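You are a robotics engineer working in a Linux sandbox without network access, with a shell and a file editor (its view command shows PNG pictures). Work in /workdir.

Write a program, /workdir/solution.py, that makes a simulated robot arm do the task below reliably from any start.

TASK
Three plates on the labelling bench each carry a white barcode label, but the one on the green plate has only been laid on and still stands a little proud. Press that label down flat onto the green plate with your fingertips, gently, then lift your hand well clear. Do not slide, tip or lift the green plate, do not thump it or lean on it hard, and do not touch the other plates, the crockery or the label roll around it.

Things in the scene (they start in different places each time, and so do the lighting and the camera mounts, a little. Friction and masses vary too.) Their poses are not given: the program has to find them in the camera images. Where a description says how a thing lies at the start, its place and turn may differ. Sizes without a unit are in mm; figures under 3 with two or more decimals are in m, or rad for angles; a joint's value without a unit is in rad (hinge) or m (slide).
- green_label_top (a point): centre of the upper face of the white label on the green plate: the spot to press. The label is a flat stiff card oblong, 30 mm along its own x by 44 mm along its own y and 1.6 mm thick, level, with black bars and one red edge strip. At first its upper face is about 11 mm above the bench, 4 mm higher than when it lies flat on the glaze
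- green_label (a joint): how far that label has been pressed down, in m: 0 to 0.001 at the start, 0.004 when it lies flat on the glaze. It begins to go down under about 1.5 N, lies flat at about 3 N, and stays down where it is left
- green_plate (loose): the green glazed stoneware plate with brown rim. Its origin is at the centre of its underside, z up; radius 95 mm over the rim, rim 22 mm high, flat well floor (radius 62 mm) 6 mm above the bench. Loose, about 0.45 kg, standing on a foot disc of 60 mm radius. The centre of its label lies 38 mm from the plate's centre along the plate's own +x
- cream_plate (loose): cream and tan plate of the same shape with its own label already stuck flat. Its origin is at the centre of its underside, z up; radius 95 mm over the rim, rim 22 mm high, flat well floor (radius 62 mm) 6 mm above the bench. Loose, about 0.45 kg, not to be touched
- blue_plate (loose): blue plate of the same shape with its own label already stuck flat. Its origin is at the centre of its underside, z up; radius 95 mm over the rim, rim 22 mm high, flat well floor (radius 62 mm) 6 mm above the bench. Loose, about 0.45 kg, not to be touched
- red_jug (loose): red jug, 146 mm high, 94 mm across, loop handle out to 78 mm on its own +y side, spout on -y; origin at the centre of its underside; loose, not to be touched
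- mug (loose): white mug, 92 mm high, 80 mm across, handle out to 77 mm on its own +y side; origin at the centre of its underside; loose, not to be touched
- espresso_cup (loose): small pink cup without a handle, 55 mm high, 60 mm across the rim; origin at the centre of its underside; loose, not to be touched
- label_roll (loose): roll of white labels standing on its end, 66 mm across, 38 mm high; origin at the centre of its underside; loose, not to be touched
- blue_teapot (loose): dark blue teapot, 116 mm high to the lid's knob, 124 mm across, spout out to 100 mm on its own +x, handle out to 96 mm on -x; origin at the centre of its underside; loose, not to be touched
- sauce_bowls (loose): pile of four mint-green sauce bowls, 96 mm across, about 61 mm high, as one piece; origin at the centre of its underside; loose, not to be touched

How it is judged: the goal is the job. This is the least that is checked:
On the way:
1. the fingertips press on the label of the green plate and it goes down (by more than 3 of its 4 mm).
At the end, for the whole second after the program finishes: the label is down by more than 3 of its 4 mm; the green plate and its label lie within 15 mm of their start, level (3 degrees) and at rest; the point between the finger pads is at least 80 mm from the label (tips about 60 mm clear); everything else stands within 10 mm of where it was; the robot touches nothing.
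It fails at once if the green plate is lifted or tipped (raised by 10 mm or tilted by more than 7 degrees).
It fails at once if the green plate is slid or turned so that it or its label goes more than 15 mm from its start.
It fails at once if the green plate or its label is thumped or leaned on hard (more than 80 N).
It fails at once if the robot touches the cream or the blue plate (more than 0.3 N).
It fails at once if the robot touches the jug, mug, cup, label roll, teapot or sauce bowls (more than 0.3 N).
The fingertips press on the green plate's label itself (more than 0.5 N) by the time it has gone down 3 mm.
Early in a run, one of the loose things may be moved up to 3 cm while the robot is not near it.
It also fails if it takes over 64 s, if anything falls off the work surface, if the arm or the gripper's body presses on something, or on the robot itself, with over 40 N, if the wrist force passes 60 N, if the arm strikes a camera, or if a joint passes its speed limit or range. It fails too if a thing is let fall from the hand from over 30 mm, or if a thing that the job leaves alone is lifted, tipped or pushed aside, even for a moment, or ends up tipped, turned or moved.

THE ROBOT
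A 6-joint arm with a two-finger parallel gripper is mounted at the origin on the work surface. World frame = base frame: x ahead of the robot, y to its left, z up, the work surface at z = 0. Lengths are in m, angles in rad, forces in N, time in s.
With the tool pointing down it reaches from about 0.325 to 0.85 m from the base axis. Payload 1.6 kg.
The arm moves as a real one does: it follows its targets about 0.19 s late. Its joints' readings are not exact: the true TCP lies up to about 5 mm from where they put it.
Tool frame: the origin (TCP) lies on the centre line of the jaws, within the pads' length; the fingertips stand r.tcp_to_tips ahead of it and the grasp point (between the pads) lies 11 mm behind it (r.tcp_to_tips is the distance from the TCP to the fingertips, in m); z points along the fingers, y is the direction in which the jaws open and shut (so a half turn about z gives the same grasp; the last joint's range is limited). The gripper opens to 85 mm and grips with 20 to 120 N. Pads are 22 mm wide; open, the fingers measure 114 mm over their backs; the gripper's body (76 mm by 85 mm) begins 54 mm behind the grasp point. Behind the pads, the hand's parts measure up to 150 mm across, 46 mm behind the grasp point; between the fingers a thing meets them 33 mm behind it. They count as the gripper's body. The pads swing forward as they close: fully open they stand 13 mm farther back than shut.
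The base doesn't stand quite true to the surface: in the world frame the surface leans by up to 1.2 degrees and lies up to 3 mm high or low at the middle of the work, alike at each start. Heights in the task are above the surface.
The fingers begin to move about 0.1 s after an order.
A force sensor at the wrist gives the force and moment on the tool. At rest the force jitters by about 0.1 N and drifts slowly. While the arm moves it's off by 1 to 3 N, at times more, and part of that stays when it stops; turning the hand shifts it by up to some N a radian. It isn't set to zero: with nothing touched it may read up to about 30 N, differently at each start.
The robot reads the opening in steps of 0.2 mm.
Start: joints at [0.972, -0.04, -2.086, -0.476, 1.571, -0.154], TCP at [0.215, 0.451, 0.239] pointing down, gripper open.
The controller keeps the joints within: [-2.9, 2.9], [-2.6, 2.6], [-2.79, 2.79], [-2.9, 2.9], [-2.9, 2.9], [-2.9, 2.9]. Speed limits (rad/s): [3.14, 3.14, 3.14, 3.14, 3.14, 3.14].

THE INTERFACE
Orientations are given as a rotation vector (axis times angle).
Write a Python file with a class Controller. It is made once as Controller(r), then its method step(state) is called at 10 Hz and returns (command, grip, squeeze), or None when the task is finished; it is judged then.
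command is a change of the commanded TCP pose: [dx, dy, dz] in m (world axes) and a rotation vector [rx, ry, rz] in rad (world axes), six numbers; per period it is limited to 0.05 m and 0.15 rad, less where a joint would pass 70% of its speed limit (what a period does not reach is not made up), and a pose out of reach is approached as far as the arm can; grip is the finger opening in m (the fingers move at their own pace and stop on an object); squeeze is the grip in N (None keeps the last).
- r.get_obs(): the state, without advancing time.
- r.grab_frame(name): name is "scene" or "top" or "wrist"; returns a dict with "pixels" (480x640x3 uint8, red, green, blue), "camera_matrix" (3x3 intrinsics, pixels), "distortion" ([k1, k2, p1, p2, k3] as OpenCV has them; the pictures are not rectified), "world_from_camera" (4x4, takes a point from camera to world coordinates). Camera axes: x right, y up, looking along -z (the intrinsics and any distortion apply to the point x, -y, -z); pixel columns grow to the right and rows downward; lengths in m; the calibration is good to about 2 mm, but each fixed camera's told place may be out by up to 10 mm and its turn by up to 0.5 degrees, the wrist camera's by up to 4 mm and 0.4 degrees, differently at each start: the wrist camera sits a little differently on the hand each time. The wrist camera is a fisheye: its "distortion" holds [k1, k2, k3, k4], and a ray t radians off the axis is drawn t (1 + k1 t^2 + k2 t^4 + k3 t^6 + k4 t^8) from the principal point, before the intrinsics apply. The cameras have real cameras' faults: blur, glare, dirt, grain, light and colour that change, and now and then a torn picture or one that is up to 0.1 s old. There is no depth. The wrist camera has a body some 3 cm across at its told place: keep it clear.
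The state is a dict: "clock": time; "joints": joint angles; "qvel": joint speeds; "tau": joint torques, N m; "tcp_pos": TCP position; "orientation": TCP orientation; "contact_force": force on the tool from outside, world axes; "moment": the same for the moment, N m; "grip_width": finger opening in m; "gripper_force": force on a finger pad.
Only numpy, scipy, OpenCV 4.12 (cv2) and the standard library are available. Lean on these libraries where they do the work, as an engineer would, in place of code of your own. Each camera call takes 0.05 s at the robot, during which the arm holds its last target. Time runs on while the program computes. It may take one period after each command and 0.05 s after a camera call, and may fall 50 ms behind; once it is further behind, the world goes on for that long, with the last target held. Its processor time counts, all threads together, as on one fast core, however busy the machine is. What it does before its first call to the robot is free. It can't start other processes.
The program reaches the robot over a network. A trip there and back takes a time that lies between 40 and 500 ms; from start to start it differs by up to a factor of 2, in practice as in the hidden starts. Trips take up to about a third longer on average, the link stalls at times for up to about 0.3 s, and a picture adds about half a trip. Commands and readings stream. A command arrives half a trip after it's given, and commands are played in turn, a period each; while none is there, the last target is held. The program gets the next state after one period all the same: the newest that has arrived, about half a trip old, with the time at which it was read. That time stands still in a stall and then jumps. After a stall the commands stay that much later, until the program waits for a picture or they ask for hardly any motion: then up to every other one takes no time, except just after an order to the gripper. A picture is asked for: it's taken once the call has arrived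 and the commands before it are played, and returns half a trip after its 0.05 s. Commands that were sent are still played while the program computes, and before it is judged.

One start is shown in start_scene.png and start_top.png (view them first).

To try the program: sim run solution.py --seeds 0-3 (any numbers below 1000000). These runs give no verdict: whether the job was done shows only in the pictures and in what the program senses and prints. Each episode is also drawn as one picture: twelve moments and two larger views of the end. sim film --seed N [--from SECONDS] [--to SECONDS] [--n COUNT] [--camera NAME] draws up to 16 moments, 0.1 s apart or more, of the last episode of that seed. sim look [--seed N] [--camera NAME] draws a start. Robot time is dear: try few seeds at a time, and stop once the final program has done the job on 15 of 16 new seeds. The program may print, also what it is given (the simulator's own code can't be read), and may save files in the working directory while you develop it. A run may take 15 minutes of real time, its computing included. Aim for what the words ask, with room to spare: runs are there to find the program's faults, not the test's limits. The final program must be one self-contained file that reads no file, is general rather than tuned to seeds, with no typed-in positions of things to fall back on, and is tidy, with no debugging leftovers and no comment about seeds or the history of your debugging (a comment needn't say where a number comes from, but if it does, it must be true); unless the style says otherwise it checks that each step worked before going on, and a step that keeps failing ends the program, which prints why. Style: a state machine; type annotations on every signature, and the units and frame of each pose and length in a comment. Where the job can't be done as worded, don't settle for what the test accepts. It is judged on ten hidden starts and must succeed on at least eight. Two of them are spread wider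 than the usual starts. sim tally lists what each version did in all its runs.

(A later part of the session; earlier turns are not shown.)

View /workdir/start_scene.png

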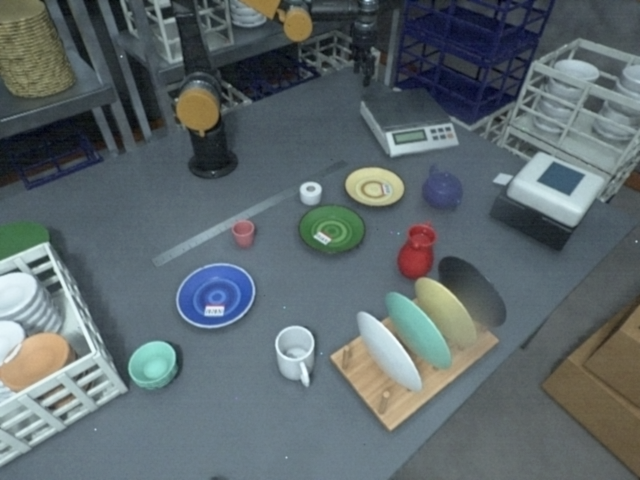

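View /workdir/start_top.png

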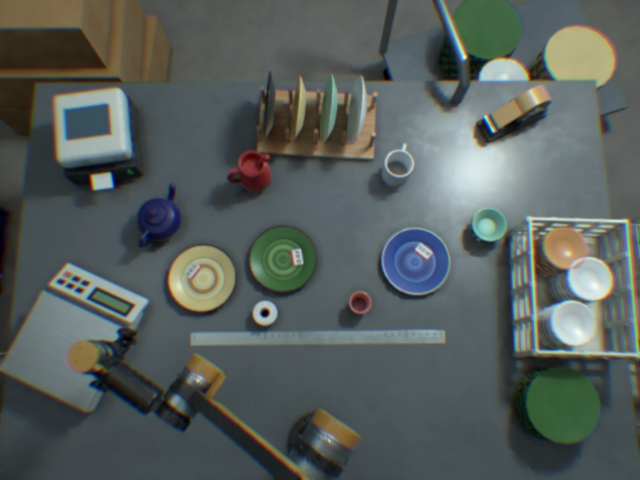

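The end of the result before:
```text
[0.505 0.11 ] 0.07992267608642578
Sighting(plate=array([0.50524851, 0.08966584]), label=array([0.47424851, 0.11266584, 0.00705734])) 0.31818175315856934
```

```bash
cd /workdir; sim run dev.py --seeds 1-2
cat > tr.py <<'E'
import pickle,sys,numpy as np
L=pickle.load(open(f'data/run{int(sys.argv[1]):03d}.pkl','rb'))
last=None;cz=0
for st,c,n,p,l in L['obs']:
    if n!=last: print('==',n,round(st['clock'],2),p.round(4),l.round(4),st['tcp_pos'].round(4),np.round(st['joints'],2)); last=n
    if n=='press' and len(sys.argv)>2:
        cz+=c[2];print(f"{st['clock']:.2f} cmd {cz*1e3:.2f} z {(st['tcp_pos'][2]-.008-l[2])*1e3:.2f} xy {((st['tcp_pos']-l)[:2]*1e3).round(1)} F {np.round(st['contact_force'],1)} w {st['grip_width']:.4f}")
E
python3 tr.py 0 v; python3 tr.py 1 v
```

```text
seed 1: ran (27.46 s)
  peaks (forces smoothed over 0.04 s; joint_speed as a share of its limit): {'wrist_N': 7.75, 'joint_speed': 0.32}
  printed:
    Done: the plate is within 0.2 mm of its place.
    log 1
seed 2: ran (27.16 s, 0.05 s of it while the program computed)
  peaks (forces smoothed over 0.04 s; joint_speed as a share of its limit): {'wrist_N': 7.62, 'joint_speed': 0.2}
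  printed:
    Done: the plate is within 0.4 mm of its place.
    log 0
seed 1 drawn, picture: /workdir/pics/film_3_1.png
seed 2 drawn, picture: /workdir/pics/film_3_2.png
2 run
== find_plate 0.0 [0. 0.] [0. 0. 0.] [0.2142 0.4513 0.2388] [ 0.97 -0.04 -2.09 -0.47  1.57 -0.15]
== survey 3.42 [0.47  0.285] [0. 0. 0.] [0.4704 0.2861 0.2405] [ 0.41  0.1  -1.94 -0.47  1.57  0.02]
== align 4.08 [0.4518 0.2788] [0.4218 0.2568 0.008 ] [0.4709 0.2851 0.2405] [ 0.41  0.1  -1.94 -0.47  1.57  0.02]
== approach 6.21 [0.4535 0.2779] [0.4235 0.2559 0.008 ] [0.4218 0.2568 0.24  ] [ 0.39 -0.06 -2.1  -0.47  1.57 -0.24]
== press 11.57 [0.4535 0.2779] [0.4225 0.2559 0.008 ] [0.4225 0.256  0.0281] [ 0.39  0.49 -2.32 -1.24  1.57 -0.24]
11.57 cmd 0.00 z 12.04 xy [0. 0.] F [-0.1 -2.  -6.4] w 0.0000
11.68 cmd 0.00 z 12.01 xy [-0.  0.] F [-0.5 -2.  -6.3] w 0.0000
11.78 cmd 0.00 z 12.02 xy [0. 0.] F [-0.3 -1.7 -6.4] w 0.0000
11.81 cmd 0.00 z 12.00 xy [0. 0.] F [-0.1 -2.  -6.6] w 0.0000
11.91 cmd 0.00 z 12.00 xy [0. 0.] F [-0.2 -1.6 -6.6] w 0.0000
12.08 cmd 0.00 z 12.00 xy [ 0. -0.] F [-0.3 -1.9 -6.3] w 0.0000
12.18 cmd 0.00 z 11.99 xy [ 0. -0.] F [-0.2 -1.8 -6.5] w 0.0000
12.28 cmd -0.20 z 11.99 xy [0. 0.] F [-0.3 -1.9 -6.4] w 0.0000
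12.38 cmd -0.40 z 11.99 xy [ 0. -0.] F [-0.2 -1.7 -6.6] w 0.0000
12.47 cmd -0.60 z 11.99 xy [ 0. -0.] F [-0.2 -2.  -6.5] w 0.0000
12.50 cmd -0.80 z 11.99 xy [ 0. -0.] F [-0.3 -2.  -6.7] w 0.0000
12.64 cmd -1.00 z 12.01 xy [ 0. -0.] F [-0.4 -2.  -6.4] w 0.0000
12.76 cmd -1.20 z 11.97 xy [ 0. -0.] F [-0.3 -2.  -6.3] w 0.0000
12.87 cmd -1.40 z 11.83 xy [-0.  0.] F [-0.3 -1.6 -6.2] w 0.0000
12.97 cmd -1.60 z 11.64 xy [-0. -0.] F [-0.2 -1.9 -6.4] w 0.0000
13.05 cmd -1.80 z 11.47 xy [-0. -0.] F [-0.1 -1.7 -6.5] w 0.0000
13.13 cmd -2.00 z 11.31 xy [-0. -0.] F [-0.3 -1.8 -6.5] w 0.0000
13.28 cmd -2.20 z 11.03 xy [-0. -0.] F [-0.2 -1.7 -6.3] w 0.0000
13.38 cmd -2.40 z 10.84 xy [-0. -0.] F [-0.1 -1.8 -6.6] w 0.0000
13.46 cmd -2.60 z 10.67 xy [-0. -0.] F [-0.3 -2.  -6.5] w 0.0000
13.57 cmd -2.80 z 10.43 xy [-0. -0.] F [-0.3 -1.9 -6.6] w 0.0000
13.68 cmd -3.00 z 10.25 xy [-0. -0.] F [-0.2 -1.9 -6.4] w 0.0000
13.77 cmd -3.20 z 10.05 xy [-0. -0.] F [-0.2 -1.7 -6.8] w 0.0000
13.79 cmd -3.40 z 10.00 xy [-0. -0.] F [-0.3 -2.2 -6.7] w 0.0000
13.97 cmd -3.60 z 9.65 xy [-0. -0.] F [-0.2 -1.8 -6.3] w 0.0000
14.07 cmd -3.80 z 9.42 xy [-0. -0.] F [-0.1 -1.9 -6.5] w 0.0000
14.12 cmd -4.00 z 9.34 xy [-0. -0.] F [-0.2 -2.  -6.9] w 0.0000
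14.23 cmd -4.20 z 9.12 xy [-0.  -0.1] F [-0.2 -1.8 -6.4] w 0.0000
14.38 cmd -4.40 z 8.83 xy [-0. -0.] F [-0.2 -2.  -6.5] w 0.0000
14.47 cmd -4.60 z 8.61 xy [-0.1 -0.1] F [-0.1 -1.9 -6.6] w 0.0000
14.54 cmd -4.80 z 8.49 xy [-0.1 -0. ] F [-0.5 -1.8 -6.6] w 0.0000
14.63 cmd -5.00 z 8.30 xy [-0.1 -0. ] F [-0.2 -1.9 -6.4] w 0.0000
14.73 cmd -5.20 z 8.10 xy [-0.1 -0.1] F [-0.3 -1.8 -6.5] w 0.0000
14.88 cmd -5.40 z 7.78 xy [-0.1 -0.1] F [-0.3 -1.8 -6.8] w 0.0000
14.98 cmd -5.60 z 7.60 xy [-0.1 -0.1] F [-0.3 -1.8 -6.5] w 0.0000
15.07 cmd -5.80 z 7.39 xy [-0.1 -0.1] F [-0.3 -1.7 -6.6] w 0.0000
15.18 cmd -6.00 z 7.21 xy [-0.1 -0.1] F [-0.4 -1.5 -6.8] w 0.0000
15.27 cmd -6.20 z 7.03 xy [-0.1 -0.1] F [-0.3 -1.8 -6.6] w 0.0000
15.37 cmd -6.40 z 6.79 xy [-0.1 -0.1] F [-0.3 -1.6 -6.4] w 0.0000
15.47 cmd -6.60 z 6.60 xy [-0.1 -0.1] F [-0.2 -1.8 -6.4] w 0.0000
15.57 cmd -6.80 z 6.37 xy [-0.1 -0.1] F [-0.4 -1.6 -6.5] w 0.0000
15.67 cmd -7.00 z 6.20 xy [-0.1 -0.1] F [-0.  -1.6 -6.4] w 0.0000
15.78 cmd -7.20 z 5.97 xy [-0.1 -0.1] F [-0.2 -1.7 -6.7] w 0.0000
15.88 cmd -7.40 z 5.81 xy [-0.1 -0.1] F [-1.  -1.9 -5.6] w 0.0000
15.97 cmd -7.47 z 5.65 xy [-0.1 -0.1] F [-1.1 -2.3 -5. ] w 0.0000
16.07 cmd -7.54 z 5.44 xy [-0.1 -0.1] F [-1.2 -1.9 -4.7] w 0.0000
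16.16 cmd -7.61 z 5.28 xy [-0.1 -0.1] F [-1.2 -1.8 -4.7] w 0.0000
16.26 cmd -7.68 z 5.07 xy [-0.1 -0.1] F [-0.8 -1.8 -5. ] w 0.0000
16.36 cmd -7.75 z 4.87 xy [-0.1 -0.1] F [-0.7 -1.7 -4.7] w 0.0000
16.44 cmd -7.82 z 4.70 xy [-0.1 -0.1] F [-0.6 -1.6 -4.8] w 0.0000
16.56 cmd -7.89 z 4.53 xy [-0.1 -0.1] F [-0.6 -1.7 -4.5] w 0.0000
16.68 cmd -7.96 z 4.41 xy [-0.1 -0.1] F [-1.  -1.8 -4.9] w 0.0000
16.77 cmd -8.03 z 4.33 xy [-0.1 -0.1] F [-0.8 -1.7 -4.6] w 0.0000
16.79 cmd -8.10 z 4.31 xy [-0.1 -0.1] F [-0.9 -1.9 -4.7] w 0.0000
16.98 cmd -8.17 z 4.18 xy [-0.1 -0.1] F [-1.4 -1.8 -4.7] w 0.0000
17.02 cmd -8.24 z 4.15 xy [-0.1 -0.1] F [-1.2 -2.  -4.5] w 0.0000
17.09 cmd -8.31 z 4.11 xy [-0.1 -0.1] F [-1.2 -2.2 -4.5] w 0.0000
17.28 cmd -8.38 z 4.02 xy [ 0. -0.] F [-1.4 -2.4 -4.5] w 0.0000
17.37 cmd -8.45 z 3.95 xy [-0. -0.] F [-1.2 -2.1 -4.5] w 0.0000
17.45 cmd -8.52 z 3.89 xy [-0. -0.] F [-1.2 -2.2 -4.6] w 0.0000
17.54 cmd -8.59 z 3.84 xy [-0. -0.] F [-1.2 -2.2 -4.6] w 0.0000
17.65 cmd -8.66 z 3.76 xy [-0. -0.] F [-1.1 -2.4 -4.5] w 0.0000
17.77 cmd -8.73 z 3.68 xy [ 0. -0.] F [-1.1 -2.2 -4.7] w 0.0000
17.88 cmd -8.80 z 3.64 xy [ 0. -0.] F [-1.3 -2.2 -4.6] w 0.0000
17.93 cmd -8.87 z 3.58 xy [ 0. -0.] F [-1.4 -2.2 -4.3] w 0.0000
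17.99 cmd -8.94 z 3.55 xy [ 0. -0.] F [-1.4 -2.2 -4.4] w 0.0000
18.09 cmd -9.01 z 3.48 xy [ 0. -0.] F [-1.1 -2.3 -4.5] w 0.0000
18.21 cmd -9.08 z 3.40 xy [ 0. -0.] F [-1.2 -2.4 -4.4] w 0.0000
18.31 cmd -9.15 z 3.32 xy [-0. -0.] F [-1.1 -2.1 -4.2] w 0.0000
18.48 cmd -9.22 z 3.21 xy [-0.  0.] F [-1.3 -2.1 -4.6] w 0.0000
18.58 cmd -9.29 z 3.12 xy [ 0. -0.] F [-1.3 -2.2 -4.2] w 0.0000
18.64 cmd -9.36 z 3.10 xy [ 0. -0.] F [-1.2 -2.1 -4.2] w 0.0000
18.69 cmd -9.43 z 3.06 xy [-0.  0.] F [-1.2 -2.4 -4.2] w 0.0000
18.87 cmd -9.50 z 2.94 xy [-0. -0.] F [-1.1 -2.2 -4.1] w 0.0000
18.97 cmd -9.57 z 2.86 xy [-0. -0.] F [-1.1 -2.1 -4.2] w 0.0000
18.97 cmd -9.57 z 2.86 xy [-0. -0.] F [-1.1 -2.1 -4.2] w 0.0000
19.17 cmd -9.64 z 2.73 xy [ 0. -0.] F [-1.3 -2.3 -4. ] w 0.0000
19.27 cmd -9.71 z 2.67 xy [0. 0.] F [-1.4 -2.5 -4.2] w 0.0000
19.33 cmd -9.78 z 2.61 xy [-0. -0.] F [-1.2 -2.2 -4.2] w 0.0000
19.44 cmd -9.85 z 2.51 xy [-0. -0.] F [-1.  -2.4 -4.2] w 0.0000
19.57 cmd -9.92 z 2.43 xy [-0. -0.] F [-1.3 -2.  -4.2] w 0.0000
19.63 cmd -9.99 z 2.43 xy [0. 0.] F [-1.1 -2.3 -4.1] w 0.0000
19.77 cmd -10.06 z 2.37 xy [-0. -0.] F [-1.1 -2.  -4. ] w 0.0000
19.88 cmd -10.13 z 2.31 xy [ 0. -0.] F [-1.2 -2.  -4. ] w 0.0000
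19.98 cmd -10.20 z 2.22 xy [-0. -0.] F [-1.3 -2.1 -4.1] w 0.0000
20.05 cmd -10.27 z 2.19 xy [-0.  0.] F [-1.1 -2.3 -3.9] w 0.0000
20.14 cmd -10.34 z 2.18 xy [0. 0.] F [-1.2 -2.2 -3.5] w 0.0000
20.27 cmd -10.41 z 2.15 xy [0.1 0. ] F [-1.6 -2.3 -3. ] w 0.0000
20.38 cmd -10.48 z 2.15 xy [0.2 0.1] F [-1.6 -2.5 -2.3] w 0.0000
20.48 cmd -10.48 z 2.13 xy [0.2 0.1] F [-1.7 -2.6 -1.2] w 0.0000
20.54 cmd -10.48 z 2.15 xy [0.3 0.1] F [-1.5 -2.6 -1.1] w 0.0000
20.67 cmd -10.48 z 2.12 xy [0.3 0.1] F [-1.8 -2.8 -0.6] w 0.0000
20.77 cmd -10.48 z 2.12 xy [0.4 0.1] F [-2.1 -2.5 -0.2] w 0.0000
20.88 cmd -10.48 z 2.12 xy [0.5 0.2] F [-1.9 -2.6  0.3] w 0.0000
20.95 cmd -10.48 z 2.09 xy [0.5 0.2] F [-1.9 -2.8  0.5] w 0.0000
21.07 cmd -10.48 z 2.11 xy [0.5 0.2] F [-1.9 -2.6  0.7] w 0.0000
21.18 cmd -10.48 z 2.10 xy [0.6 0.2] F [-2.1 -2.6  0.8] w 0.0000
21.27 cmd -10.48 z 2.10 xy [0.5 0.2] F [-2.1 -2.6  0.7] w 0.0000
21.36 cmd -10.48 z 2.11 xy [0.6 0.2] F [-2.3 -2.8  1. ] w 0.0000
21.46 cmd -10.48 z 2.11 xy [0.5 0.2] F [-2.  -2.7  0.7] w 0.0000
21.57 cmd -10.48 z 2.13 xy [0.6 0.2] F [-2.  -2.7  0.7] w 0.0000
== retreat 21.65 [0.4535 0.2779] [0.4225 0.2559 0.008 ] [0.4231 0.2561 0.0182] [ 0.39  0.53 -2.32 -1.28  1.57 -0.24]
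==  25.56 [0.4535 0.2779] [0.4225 0.2559 0.008 ] [0.4225 0.2559 0.2394] [ 0.39 -0.06 -2.1  -0.47  1.57 -0.24]
== find_plate 0.0 [0. 0.] [0. 0. 0.] [0.2142 0.4513 0.2388] [ 0.97 -0.04 -2.09 -0.47  1.57 -0.15]
== survey 4.29 [0.505 0.11 ] [0. 0. 0.] [0.5058 0.1108 0.2405] [ 0.07  0.01 -2.04 -0.48  1.57  0.01]
== align 4.9 [0.5053 0.0933] [0.4763 0.1153 0.0066] [0.5059 0.1101 0.2405] [ 0.07  0.01 -2.04 -0.48  1.57  0.01]
== approach 7.52 [0.5074 0.0942] [0.4784 0.1162 0.0062] [0.4763 0.1153 0.24  ] [ 0.08 -0.07 -2.11 -0.47  1.57  0.73]
== press 12.57 [0.5074 0.0942] [0.4794 0.1152 0.0062] [0.4794 0.1152 0.0262] [ 0.08  0.5  -2.32 -1.25  1.57  0.73]
12.57 cmd 0.00 z 12.06 xy [-0. -0.] F [-0.4 -4.  -1.7] w 0.0000
12.72 cmd 0.00 z 12.01 xy [-0.  0.] F [-0.4 -4.  -1.9] w 0.0000
12.82 cmd 0.00 z 12.00 xy [-0.  0.] F [-0.5 -3.8 -1.7] w 0.0000
12.92 cmd 0.00 z 11.97 xy [-0.  0.] F [-0.6 -4.1 -1.6] w 0.0000
13.00 cmd 0.00 z 11.98 xy [-0. -0.] F [-0.3 -4.2 -1.8] w 0.0000
13.11 cmd 0.00 z 11.97 xy [-0.1  0. ] F [-0.4 -3.9 -1.7] w 0.0000
13.22 cmd 0.00 z 11.98 xy [-0. -0.] F [-0.2 -4.3 -1.6] w 0.0000
13.31 cmd -0.20 z 11.98 xy [-0.1 -0. ] F [-0.3 -4.1 -1.7] w 0.0000
13.41 cmd -0.40 z 11.98 xy [-0. -0.] F [-0.5 -4.2 -1.9] w 0.0000
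13.53 cmd -0.60 z 11.99 xy [-0. -0.] F [-0.4 -4.  -1.6] w 0.0000
13.60 cmd -0.80 z 11.96 xy [-0. -0.] F [-0.4 -4.  -1.7] w 0.0000
13.72 cmd -1.00 z 11.98 xy [-0. -0.] F [-0.4 -4.  -1.8] w 0.0000
13.79 cmd -1.20 z 11.90 xy [-0.1 -0. ] F [-0.3 -3.9 -2.1] w 0.0000
13.92 cmd -1.40 z 11.72 xy [-0.1 -0. ] F [-0.4 -3.9 -1.7] w 0.0000
14.03 cmd -1.60 z 11.52 xy [-0.1 -0. ] F [-0.3 -3.9 -2. ] w 0.0000
14.12 cmd -1.80 z 11.34 xy [-0.1 -0. ] F [-0.3 -4.2 -1.9] w 0.0000
14.22 cmd -2.00 z 11.13 xy [-0.1 -0. ] F [-0.4 -4.  -1.9] w 0.0000
14.32 cmd -2.20 z 10.96 xy [-0.1 -0. ] F [-0.5 -4.2 -2. ] w 0.0000
14.43 cmd -2.40 z 10.73 xy [-0.1 -0. ] F [-0.2 -4.1 -2. ] w 0.0000
14.53 cmd -2.60 z 10.52 xy [-0.1 -0. ] F [-0.6 -4.  -2. ] w 0.0000
14.62 cmd -2.80 z 10.33 xy [-0.1 -0. ] F [-0.4 -4.  -2. ] w 0.0000
14.69 cmd -3.00 z 10.19 xy [-0.1 -0. ] F [-0.4 -4.1 -2.1] w 0.0000
14.75 cmd -3.20 z 10.06 xy [-0.1 -0.1] F [-0.3 -4.2 -2. ] w 0.0000
14.88 cmd -3.40 z 9.83 xy [-0.1 -0. ] F [-0.3 -4.  -1.9] w 0.0000
14.95 cmd -3.60 z 9.66 xy [-0.1 -0.1] F [-0.4 -4.1 -1.9] w 0.0000
15.12 cmd -3.80 z 9.32 xy [-0.1 -0. ] F [-0.6 -4.  -1.9] w 0.0000
15.22 cmd -4.00 z 9.13 xy [-0.1 -0. ] F [-0.5 -4.  -2. ] w 0.0000
15.32 cmd -4.20 z 8.93 xy [-0.1 -0.1] F [-0.2 -3.9 -2.1] w 0.0000
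15.43 cmd -4.40 z 8.70 xy [-0.2 -0.1] F [-0.2 -4.2 -1.8] w 0.0000
15.53 cmd -4.60 z 8.48 xy [-0.2 -0. ] F [-0.4 -4.1 -2. ] w 0.0000
15.63 cmd -4.80 z 8.25 xy [-0.2 -0.1] F [-0.4 -4.2 -2.2] w 0.0000
15.70 cmd -5.00 z 8.14 xy [-0.2 -0.1] F [-0.4 -4.4 -2.1] w 0.0000
15.78 cmd -5.20 z 7.97 xy [-0.2 -0.1] F [-0.6 -4.2 -2.2] w 0.0000
15.91 cmd -5.40 z 7.71 xy [-0.2 -0.1] F [-0.4 -3.8 -2. ] w 0.0000
16.01 cmd -5.60 z 7.51 xy [-0.2 -0.1] F [-0.5 -4.2 -1.9] w 0.0000
16.07 cmd -5.80 z 7.37 xy [-0.2 -0.1] F [-0.4 -4.1 -2.1] w 0.0000
16.21 cmd -6.00 z 7.19 xy [-0.  -0.1] F [-0.5 -4.3 -2.1] w 0.0000
16.32 cmd -6.20 z 6.93 xy [-0.1 -0.1] F [-0.3 -4.1 -1.8] w 0.0000
16.42 cmd -6.40 z 6.78 xy [-0.  -0.1] F [-0.3 -4.  -2.1] w 0.0000
16.49 cmd -6.60 z 6.67 xy [ 0.  -0.1] F [-0.6 -4.  -1.7] w 0.0000
16.63 cmd -6.80 z 6.37 xy [ 0.  -0.1] F [-0.3 -4.1 -2.1] w 0.0000
16.72 cmd -7.00 z 6.20 xy [ 0.  -0.1] F [-0.4 -3.9 -1.9] w 0.0000
16.79 cmd -7.20 z 6.07 xy [ 0.  -0.1] F [-0.6 -4.  -1.8] w 0.0000
16.92 cmd -7.40 z 5.81 xy [ 0.  -0.1] F [-0.4 -4.1 -1.8] w 0.0000
16.98 cmd -7.60 z 5.69 xy [ 0.  -0.1] F [-0.5 -4.2 -1.8] w 0.0000
17.12 cmd -7.80 z 5.42 xy [ 0.  -0.1] F [-0.4 -4.2 -2. ] w 0.0000
17.21 cmd -8.00 z 5.22 xy [-0.  -0.1] F [-0.6 -3.9 -1.9] w 0.0000
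17.31 cmd -8.20 z 5.05 xy [ 0.  -0.1] F [-0.8 -4.  -1.2] w 0.0000
17.43 cmd -8.27 z 4.89 xy [ 0.1 -0.1] F [-1.4 -4.1 -0.4] w 0.0000
17.52 cmd -8.34 z 4.70 xy [ 0.1 -0.1] F [-1.1 -4.  -0.2] w 0.0000
17.60 cmd -8.41 z 4.50 xy [ 0.  -0.1] F [-1.3 -4.1  0.1] w 0.0000
17.65 cmd -8.48 z 4.44 xy [ 0.1 -0.1] F [-1.5 -4.  -0.1] w 0.0000
17.81 cmd -8.55 z 4.09 xy [ 0.1 -0.1] F [-1.3 -3.8  0.2] w 0.0000
17.93 cmd -8.62 z 3.87 xy [ 0.1 -0.1] F [-1.3 -3.5  0. ] w 0.0000
17.99 cmd -8.69 z 3.80 xy [ 0.1 -0.1] F [-1.3 -3.7 -0. ] w 0.0000
18.12 cmd -8.76 z 3.69 xy [ 0.  -0.1] F [-1.1 -3.8  0.1] w 0.0000
18.21 cmd -8.83 z 3.62 xy [ 0.  -0.1] F [-1.3 -3.6 -0.1] w 0.0000
18.29 cmd -8.90 z 3.57 xy [ 0.  -0.1] F [-1.2 -3.8  0.1] w 0.0000
18.42 cmd -8.97 z 3.49 xy [ 0.1 -0.1] F [-1.3 -3.8  0.2] w 0.0000
18.52 cmd -9.04 z 3.39 xy [ 0.  -0.1] F [-1.2 -3.6  0.4] w 0.0000
18.58 cmd -9.11 z 3.34 xy [ 0.  -0.1] F [-1.  -3.8  0.3] w 0.0000
18.72 cmd -9.18 z 3.27 xy [ 0.  -0.1] F [-1.  -3.6  0.3] w 0.0000
18.82 cmd -9.25 z 3.19 xy [ 0.  -0.1] F [-0.9 -3.8  0.4] w 0.0000
18.93 cmd -9.32 z 3.11 xy [ 0.  -0.1] F [-0.9 -3.8  0.3] w 0.0000
19.02 cmd -9.39 z 3.05 xy [ 0.  -0.1] F [-1.1 -3.9  0.6] w 0.0000
19.12 cmd -9.46 z 3.00 xy [ 0.1 -0.1] F [-1.1 -3.8  0.2] w 0.0000
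19.15 cmd -9.53 z 2.96 xy [ 0.  -0.1] F [-0.9 -4.   0.2] w 0.0000
19.30 cmd -9.60 z 2.87 xy [ 0.  -0.1] F [-1.  -3.9  0.3] w 0.0000
19.43 cmd -9.67 z 2.75 xy [ 0.  -0.1] F [-0.8 -3.8  0.4] w 0.0000
19.52 cmd -9.74 z 2.70 xy [ 0.  -0.1] F [-0.9 -4.1  0.3] w 0.0000
19.62 cmd -9.81 z 2.61 xy [ 0.  -0.1] F [-1.  -4.   0.4] w 0.0000
19.72 cmd -9.88 z 2.55 xy [ 0.  -0.1] F [-1.  -3.7  0.6] w 0.0000
19.79 cmd -9.95 z 2.50 xy [ 0.  -0.1] F [-0.8 -3.9  0.2] w 0.0000
19.93 cmd -10.02 z 2.41 xy [ 0.  -0.1] F [-0.8 -3.9  0.1] w 0.0000
20.01 cmd -10.09 z 2.36 xy [ 0.  -0.1] F [-0.8 -3.7  0.4] w 0.0000
20.09 cmd -10.16 z 2.32 xy [ 0.1 -0.1] F [-0.7 -3.8  0.4] w 0.0000
20.23 cmd -10.23 z 2.21 xy [ 0.  -0.1] F [-0.7 -3.7  0.7] w 0.0000
20.32 cmd -10.30 z 2.15 xy [ 0.  -0.1] F [-0.9 -3.8  0.5] w 0.0000
20.43 cmd -10.37 z 2.05 xy [ 0.  -0.1] F [-0.6 -3.8  0.4] w 0.0000
20.48 cmd -10.44 z 2.01 xy [ 0.  -0.1] F [-0.8 -3.8  0.5] w 0.0000
20.58 cmd -10.51 z 1.96 xy [ 0.  -0.1] F [-1.  -3.9  0.6] w 0.0000
20.73 cmd -10.58 z 1.90 xy [ 0.1 -0.1] F [-1.8 -4.   1.8] w 0.0000
20.82 cmd -10.65 z 1.88 xy [ 0.1 -0.1] F [-1.9 -3.8  2.7] w 0.0000
20.88 cmd -10.72 z 1.87 xy [ 0.1 -0.1] F [-2.1 -4.1  2.8] w 0.0000
20.95 cmd -10.72 z 1.85 xy [ 0.1 -0.1] F [-2.1 -4.2  3.4] w 0.0000
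21.12 cmd -10.72 z 1.84 xy [ 0.3 -0. ] F [-2.2 -4.1  3.9] w 0.0000
21.23 cmd -10.72 z 1.84 xy [ 0.3 -0. ] F [-2.4 -4.1  4.3] w 0.0000
21.31 cmd -10.72 z 1.85 xy [ 0.4 -0. ] F [-2.4 -4.2  4.9] w 0.0000
21.43 cmd -10.72 z 1.82 xy [ 0.4 -0. ] F [-2.3 -4.1  5.3] w 0.0000
21.52 cmd -10.72 z 1.82 xy [ 0.5 -0. ] F [-2.6 -4.1  5.5] w 0.0000
21.61 cmd -10.72 z 1.82 xy [ 0.5 -0. ] F [-2.6 -4.1  5.7] w 0.0000
21.69 cmd -10.72 z 1.83 xy [ 0.5 -0. ] F [-2.6 -3.8  5.6] w 0.0000
21.81 cmd -10.72 z 1.82 xy [ 0.5 -0.1] F [-2.5 -4.4  5.7] w 0.0000
21.93 cmd -10.72 z 1.83 xy [ 0.5 -0. ] F [-2.5 -4.3  5.4] w 0.0000
22.02 cmd -10.72 z 1.81 xy [ 0.5 -0. ] F [-2.6 -4.1  5.7] w 0.0000
22.12 cmd -10.72 z 1.82 xy [ 0.5 -0. ] F [-2.5 -4.   5.5] w 0.0000
== retreat 22.23 [0.5074 0.0942] [0.4794 0.1152 0.0062] [0.4799 0.1152 0.016 ] [ 0.08  0.54 -2.32 -1.29  1.57  0.73]
==  25.88 [0.5074 0.0942] [0.4794 0.1152 0.0062] [0.4794 0.1152 0.2394] [ 0.08 -0.06 -2.1  -0.47  1.57  0.73]
```

View /workdir/pics/film_3_1.png

```bash
cd /workdir; sim film --seed 1 --from 16 --to 23 --n 4 --camera wrist;  sim film --seed 2 --from 16 --to 22 --n 4 --camera wrist
```

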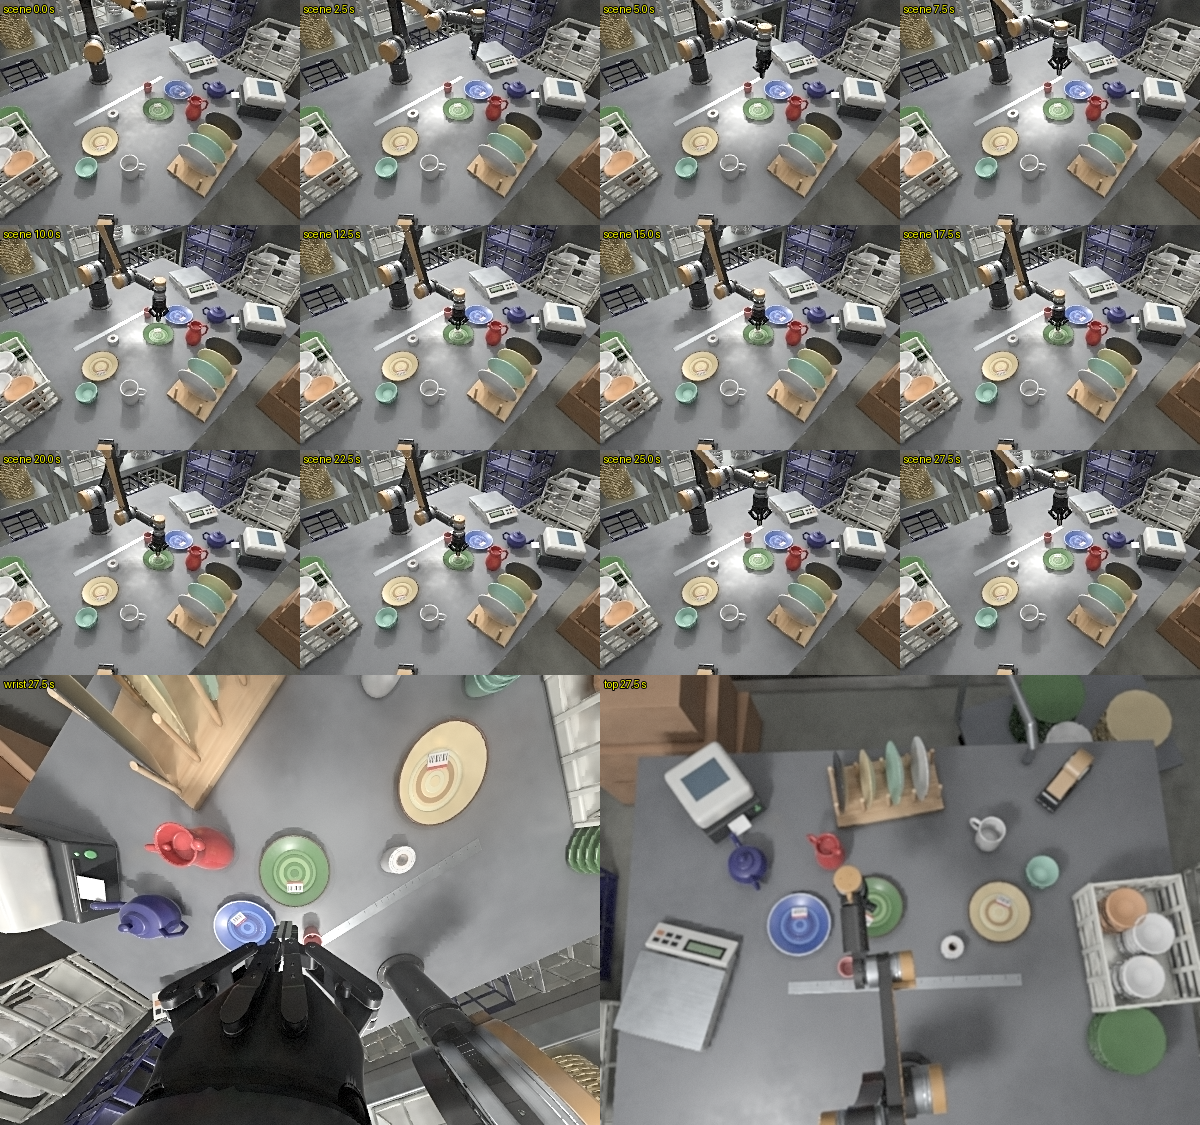

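```text
picture: /workdir/pics/part_0_1.png
picture: /workdir/pics/part_1_2.png
```

View /workdir/pics/part_0_1.png

View /workdir/pics/part_1_2.png

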